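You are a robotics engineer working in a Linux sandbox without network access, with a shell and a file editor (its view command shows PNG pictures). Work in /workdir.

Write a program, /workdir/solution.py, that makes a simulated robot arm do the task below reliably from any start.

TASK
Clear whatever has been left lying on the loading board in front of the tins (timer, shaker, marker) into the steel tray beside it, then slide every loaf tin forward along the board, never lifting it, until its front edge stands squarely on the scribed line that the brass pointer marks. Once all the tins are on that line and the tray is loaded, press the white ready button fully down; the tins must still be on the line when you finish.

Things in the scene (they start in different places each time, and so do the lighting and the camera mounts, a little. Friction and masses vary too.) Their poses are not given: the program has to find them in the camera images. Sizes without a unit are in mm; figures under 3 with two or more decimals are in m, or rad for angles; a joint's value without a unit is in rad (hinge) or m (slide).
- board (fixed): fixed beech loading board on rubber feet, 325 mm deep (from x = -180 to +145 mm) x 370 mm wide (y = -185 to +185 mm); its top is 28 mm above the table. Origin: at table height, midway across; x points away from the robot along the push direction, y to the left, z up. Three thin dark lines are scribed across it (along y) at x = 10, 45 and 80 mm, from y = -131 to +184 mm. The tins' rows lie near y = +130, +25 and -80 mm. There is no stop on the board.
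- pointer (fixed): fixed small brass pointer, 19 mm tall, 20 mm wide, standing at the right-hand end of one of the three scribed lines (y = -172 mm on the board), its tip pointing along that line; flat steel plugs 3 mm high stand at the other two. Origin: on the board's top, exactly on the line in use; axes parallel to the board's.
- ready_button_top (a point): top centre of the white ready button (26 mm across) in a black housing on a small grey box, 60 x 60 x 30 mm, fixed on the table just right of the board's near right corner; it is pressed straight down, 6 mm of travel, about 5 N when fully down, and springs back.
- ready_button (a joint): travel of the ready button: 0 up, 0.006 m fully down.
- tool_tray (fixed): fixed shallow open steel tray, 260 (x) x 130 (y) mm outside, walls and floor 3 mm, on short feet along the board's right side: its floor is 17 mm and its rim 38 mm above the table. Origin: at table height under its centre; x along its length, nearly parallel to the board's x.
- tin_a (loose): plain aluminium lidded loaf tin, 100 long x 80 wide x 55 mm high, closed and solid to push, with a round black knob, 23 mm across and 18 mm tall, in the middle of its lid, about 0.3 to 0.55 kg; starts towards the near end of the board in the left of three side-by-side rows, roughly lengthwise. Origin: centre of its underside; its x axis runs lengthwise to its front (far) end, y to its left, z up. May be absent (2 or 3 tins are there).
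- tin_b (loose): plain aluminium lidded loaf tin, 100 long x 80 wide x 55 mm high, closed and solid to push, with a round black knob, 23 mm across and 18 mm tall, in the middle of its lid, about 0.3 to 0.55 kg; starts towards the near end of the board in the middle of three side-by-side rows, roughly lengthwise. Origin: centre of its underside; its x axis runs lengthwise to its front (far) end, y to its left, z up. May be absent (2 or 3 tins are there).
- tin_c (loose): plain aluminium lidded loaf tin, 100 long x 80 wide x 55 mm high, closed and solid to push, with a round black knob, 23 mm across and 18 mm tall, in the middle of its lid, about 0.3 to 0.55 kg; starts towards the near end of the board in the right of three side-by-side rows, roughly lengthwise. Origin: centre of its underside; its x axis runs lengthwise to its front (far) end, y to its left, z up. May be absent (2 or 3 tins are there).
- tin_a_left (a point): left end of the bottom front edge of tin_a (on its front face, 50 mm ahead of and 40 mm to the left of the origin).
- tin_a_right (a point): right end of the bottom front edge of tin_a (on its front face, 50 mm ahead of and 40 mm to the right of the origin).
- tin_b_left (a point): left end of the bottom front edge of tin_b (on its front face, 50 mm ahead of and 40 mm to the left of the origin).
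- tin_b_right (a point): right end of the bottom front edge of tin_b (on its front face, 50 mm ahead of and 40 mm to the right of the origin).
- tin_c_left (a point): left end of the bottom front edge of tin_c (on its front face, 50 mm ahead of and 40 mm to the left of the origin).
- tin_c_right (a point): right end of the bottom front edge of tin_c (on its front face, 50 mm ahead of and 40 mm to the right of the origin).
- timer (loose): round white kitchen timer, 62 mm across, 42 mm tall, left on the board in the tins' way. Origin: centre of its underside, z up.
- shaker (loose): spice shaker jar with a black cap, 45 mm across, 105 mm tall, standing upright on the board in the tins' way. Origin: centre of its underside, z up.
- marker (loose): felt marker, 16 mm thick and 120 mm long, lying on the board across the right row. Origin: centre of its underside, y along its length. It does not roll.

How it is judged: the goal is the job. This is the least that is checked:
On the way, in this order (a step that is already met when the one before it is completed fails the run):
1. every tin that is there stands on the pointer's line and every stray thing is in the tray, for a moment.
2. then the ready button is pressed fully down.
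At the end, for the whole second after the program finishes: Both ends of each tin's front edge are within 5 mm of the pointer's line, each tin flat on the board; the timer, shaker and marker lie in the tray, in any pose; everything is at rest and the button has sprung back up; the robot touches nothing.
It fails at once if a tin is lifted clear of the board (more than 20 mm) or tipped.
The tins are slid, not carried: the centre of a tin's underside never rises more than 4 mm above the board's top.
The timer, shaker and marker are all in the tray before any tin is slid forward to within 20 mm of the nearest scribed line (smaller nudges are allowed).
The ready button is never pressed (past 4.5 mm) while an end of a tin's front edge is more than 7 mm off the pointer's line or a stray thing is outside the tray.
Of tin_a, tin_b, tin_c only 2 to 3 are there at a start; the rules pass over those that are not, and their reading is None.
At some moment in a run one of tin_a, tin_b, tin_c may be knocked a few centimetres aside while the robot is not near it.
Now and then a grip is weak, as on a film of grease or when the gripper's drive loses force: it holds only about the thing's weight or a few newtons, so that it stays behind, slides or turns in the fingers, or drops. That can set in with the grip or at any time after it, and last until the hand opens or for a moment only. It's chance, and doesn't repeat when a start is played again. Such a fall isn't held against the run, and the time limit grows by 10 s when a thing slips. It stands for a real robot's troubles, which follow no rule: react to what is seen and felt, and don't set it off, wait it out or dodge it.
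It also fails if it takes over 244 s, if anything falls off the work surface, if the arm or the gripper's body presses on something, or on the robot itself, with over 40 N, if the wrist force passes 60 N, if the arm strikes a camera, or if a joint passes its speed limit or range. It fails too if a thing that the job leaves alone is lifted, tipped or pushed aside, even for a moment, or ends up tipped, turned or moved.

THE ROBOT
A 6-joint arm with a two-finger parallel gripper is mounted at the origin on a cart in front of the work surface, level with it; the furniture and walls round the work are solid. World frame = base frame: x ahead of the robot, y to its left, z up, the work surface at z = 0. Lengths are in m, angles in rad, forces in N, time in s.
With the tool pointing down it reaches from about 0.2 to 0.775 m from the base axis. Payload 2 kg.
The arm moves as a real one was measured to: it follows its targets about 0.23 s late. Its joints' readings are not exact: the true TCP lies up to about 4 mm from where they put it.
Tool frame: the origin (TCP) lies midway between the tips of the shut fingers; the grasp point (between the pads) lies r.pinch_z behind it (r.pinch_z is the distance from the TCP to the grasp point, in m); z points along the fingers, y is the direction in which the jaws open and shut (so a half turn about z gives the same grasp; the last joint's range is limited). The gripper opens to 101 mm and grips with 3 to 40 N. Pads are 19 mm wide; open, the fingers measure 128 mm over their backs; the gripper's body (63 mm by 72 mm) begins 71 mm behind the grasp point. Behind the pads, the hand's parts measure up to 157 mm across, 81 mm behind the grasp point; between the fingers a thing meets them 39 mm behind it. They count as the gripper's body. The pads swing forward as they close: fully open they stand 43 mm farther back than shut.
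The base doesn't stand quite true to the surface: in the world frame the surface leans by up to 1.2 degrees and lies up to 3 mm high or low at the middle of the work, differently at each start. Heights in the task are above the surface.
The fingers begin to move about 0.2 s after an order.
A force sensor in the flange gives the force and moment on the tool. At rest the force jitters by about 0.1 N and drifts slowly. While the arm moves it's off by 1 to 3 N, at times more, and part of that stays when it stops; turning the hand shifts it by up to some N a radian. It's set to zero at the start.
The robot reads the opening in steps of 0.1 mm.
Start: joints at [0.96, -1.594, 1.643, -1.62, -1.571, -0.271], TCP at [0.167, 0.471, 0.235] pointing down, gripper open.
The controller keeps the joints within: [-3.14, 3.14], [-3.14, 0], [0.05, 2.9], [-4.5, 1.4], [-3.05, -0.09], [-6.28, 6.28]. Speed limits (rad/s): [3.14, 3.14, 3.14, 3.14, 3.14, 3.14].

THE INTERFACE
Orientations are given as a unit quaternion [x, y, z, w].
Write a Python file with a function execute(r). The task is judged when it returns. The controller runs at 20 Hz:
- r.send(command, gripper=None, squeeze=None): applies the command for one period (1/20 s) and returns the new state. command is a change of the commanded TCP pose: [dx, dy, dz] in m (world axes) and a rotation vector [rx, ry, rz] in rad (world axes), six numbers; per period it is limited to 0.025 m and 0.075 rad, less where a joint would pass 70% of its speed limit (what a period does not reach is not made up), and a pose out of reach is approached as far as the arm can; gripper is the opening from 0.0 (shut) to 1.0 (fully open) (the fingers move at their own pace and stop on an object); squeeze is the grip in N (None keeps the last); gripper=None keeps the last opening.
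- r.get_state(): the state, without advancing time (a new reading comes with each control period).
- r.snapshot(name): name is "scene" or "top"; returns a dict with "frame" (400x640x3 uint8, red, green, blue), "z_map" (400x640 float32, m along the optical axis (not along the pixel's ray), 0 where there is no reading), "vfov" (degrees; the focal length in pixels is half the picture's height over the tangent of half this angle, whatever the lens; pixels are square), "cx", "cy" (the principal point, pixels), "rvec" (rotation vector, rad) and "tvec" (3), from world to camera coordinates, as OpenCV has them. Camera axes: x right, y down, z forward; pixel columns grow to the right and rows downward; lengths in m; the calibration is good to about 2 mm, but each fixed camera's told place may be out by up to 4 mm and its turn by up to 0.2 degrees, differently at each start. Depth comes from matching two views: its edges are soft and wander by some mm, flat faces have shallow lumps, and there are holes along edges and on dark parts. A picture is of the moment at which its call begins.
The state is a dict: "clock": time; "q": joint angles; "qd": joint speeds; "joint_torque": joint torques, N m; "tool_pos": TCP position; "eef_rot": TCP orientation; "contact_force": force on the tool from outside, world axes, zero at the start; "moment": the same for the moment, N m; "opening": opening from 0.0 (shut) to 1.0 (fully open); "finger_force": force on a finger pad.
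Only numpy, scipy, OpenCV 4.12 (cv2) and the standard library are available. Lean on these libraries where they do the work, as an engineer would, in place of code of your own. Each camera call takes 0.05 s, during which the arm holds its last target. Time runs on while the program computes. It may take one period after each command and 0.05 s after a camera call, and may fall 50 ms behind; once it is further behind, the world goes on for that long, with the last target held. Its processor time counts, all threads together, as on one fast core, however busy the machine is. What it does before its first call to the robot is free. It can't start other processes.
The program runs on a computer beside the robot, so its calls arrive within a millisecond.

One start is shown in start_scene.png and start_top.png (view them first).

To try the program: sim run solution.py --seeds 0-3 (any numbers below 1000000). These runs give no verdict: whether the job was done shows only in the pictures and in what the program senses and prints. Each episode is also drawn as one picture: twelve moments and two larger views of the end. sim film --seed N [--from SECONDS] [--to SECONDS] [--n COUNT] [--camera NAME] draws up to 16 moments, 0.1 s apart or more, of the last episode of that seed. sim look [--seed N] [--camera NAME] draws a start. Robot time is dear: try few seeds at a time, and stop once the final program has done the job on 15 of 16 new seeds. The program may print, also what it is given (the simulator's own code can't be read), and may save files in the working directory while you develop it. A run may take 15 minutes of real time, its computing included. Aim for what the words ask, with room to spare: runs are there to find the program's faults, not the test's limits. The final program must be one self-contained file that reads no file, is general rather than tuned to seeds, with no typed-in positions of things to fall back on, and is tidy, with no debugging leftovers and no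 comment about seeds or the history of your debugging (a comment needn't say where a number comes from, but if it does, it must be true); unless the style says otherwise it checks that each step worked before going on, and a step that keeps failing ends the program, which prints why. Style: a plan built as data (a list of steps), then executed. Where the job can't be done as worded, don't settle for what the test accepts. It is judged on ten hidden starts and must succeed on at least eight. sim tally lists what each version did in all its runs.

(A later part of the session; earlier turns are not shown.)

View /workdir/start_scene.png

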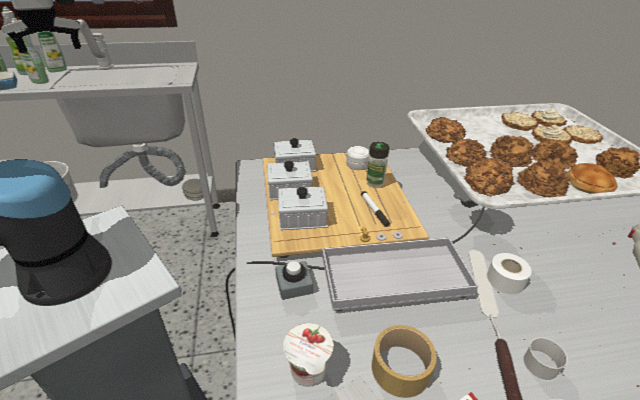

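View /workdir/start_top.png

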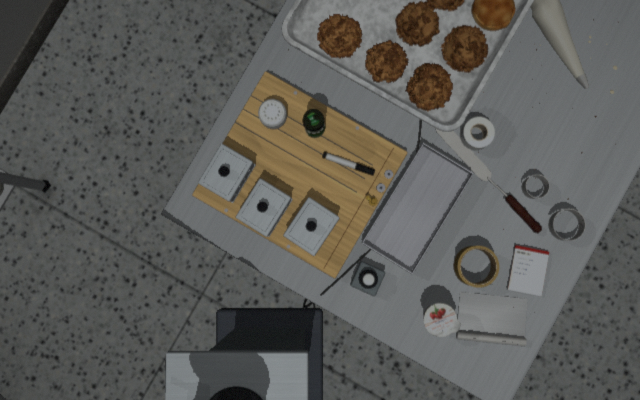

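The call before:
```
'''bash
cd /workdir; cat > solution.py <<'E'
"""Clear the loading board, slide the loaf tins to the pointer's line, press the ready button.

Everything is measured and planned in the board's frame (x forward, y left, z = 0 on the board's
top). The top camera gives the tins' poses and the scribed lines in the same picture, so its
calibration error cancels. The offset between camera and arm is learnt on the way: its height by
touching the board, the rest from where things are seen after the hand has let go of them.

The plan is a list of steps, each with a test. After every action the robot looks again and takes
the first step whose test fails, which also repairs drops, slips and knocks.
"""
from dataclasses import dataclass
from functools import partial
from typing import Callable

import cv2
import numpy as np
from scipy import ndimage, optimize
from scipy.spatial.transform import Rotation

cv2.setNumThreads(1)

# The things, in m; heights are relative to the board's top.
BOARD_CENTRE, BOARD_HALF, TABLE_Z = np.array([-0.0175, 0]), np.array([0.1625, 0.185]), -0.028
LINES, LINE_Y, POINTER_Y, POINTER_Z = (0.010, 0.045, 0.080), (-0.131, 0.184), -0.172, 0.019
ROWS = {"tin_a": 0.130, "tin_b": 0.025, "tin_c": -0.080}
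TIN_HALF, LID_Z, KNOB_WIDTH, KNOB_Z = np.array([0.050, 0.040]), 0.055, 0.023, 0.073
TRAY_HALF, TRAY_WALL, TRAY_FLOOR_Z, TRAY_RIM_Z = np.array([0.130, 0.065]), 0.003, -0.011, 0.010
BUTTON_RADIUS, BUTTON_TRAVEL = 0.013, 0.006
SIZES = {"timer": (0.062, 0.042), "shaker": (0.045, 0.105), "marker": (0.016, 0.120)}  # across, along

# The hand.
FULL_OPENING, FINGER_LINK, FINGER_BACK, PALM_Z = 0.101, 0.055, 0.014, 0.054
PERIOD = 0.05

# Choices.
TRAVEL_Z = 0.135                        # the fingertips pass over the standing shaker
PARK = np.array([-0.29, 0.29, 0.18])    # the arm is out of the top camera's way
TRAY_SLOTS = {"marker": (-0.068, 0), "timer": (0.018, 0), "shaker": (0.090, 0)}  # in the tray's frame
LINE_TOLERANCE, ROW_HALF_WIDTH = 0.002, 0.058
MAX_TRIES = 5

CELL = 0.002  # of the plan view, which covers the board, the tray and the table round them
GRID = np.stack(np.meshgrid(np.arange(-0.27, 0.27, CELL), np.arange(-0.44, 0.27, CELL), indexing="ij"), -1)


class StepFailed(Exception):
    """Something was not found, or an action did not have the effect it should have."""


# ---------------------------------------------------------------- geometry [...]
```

View /workdir/pics/o1.png

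View /workdir/pics/o2.png

```text
0 0.53 0.5 1.0001 [  43.1 -262.1   -0.8] {'timer': (array([ 71.6, 111.4,   0. ]), True), 'shaker': (array([77.6, 16.5,  0. ]), True), 'marker': (array([ 73.3, -72.9, 278.4]), False)}
1 0.39 0.46 1.0036 [  60.  -261.    -1.7] {'timer': (array([81.9, 23.4,  0. ]), True), 'shaker': (array([ 86. , 121.4,   0. ]), True), 'marker': (array([ 87.2, -71.6, 280.1]), False)}
2 0.36 0.45 0.999 [  63.2 -270.5   -0.5] {'timer': (array([ 77.4, 126.1,   0. ]), True), 'shaker': (array([79.3, 25.4,  0. ]), True), 'marker': (array([ 65. , -75.8, 258.1]), False)}
3 0.35 0.41 0.9987 [  58.  -265.2   -1.6] {'timer': (array([63.3, 22.4,  0. ]), True), 'shaker': (array([ 93.4, 124.9,   0. ]), True), 'marker': (array([ 93.8, -81.9, 258.4]), False)}
4 0.35 0.5 0.9944 [  55.4 -259.2    0.2] {'timer': (array([ 61.9, 112.3,   0. ]), True), 'shaker': (array([89.3, 16.1,  0. ]), True), 'marker': (array([ 72.5, -77.1, 256.5]), False)}
5 0.43 0.45 0.9954 [  67.8 -263.8    0.8] {'timer': (array([87.1, 15. ,  0. ]), True), 'shaker': (array([ 82.1, 117.8,   0. ]), True), 'marker': (array([ 54.7, -82.1, 280.7]), False)}
6 0.36 0.43 1.0049 [  44.2 -260.2    0.5] {'timer': (array([ 60. , 124.4,   0. ]), True), 'shaker': (array([93.4, 13.1,  0. ]), True), 'marker': (array([ 94.3, -84.2, 277.1]), False)}
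7 0.35 0.52 0.9999 [  58.6 -259.1   -1.1] {'timer': (array([ 90.5, 112.6,   0. ]), True), 'shaker': (array([73.2, 25.5,  0. ]), True), 'marker': (array([ 50. , -76.6, 280.5]), False)}
```

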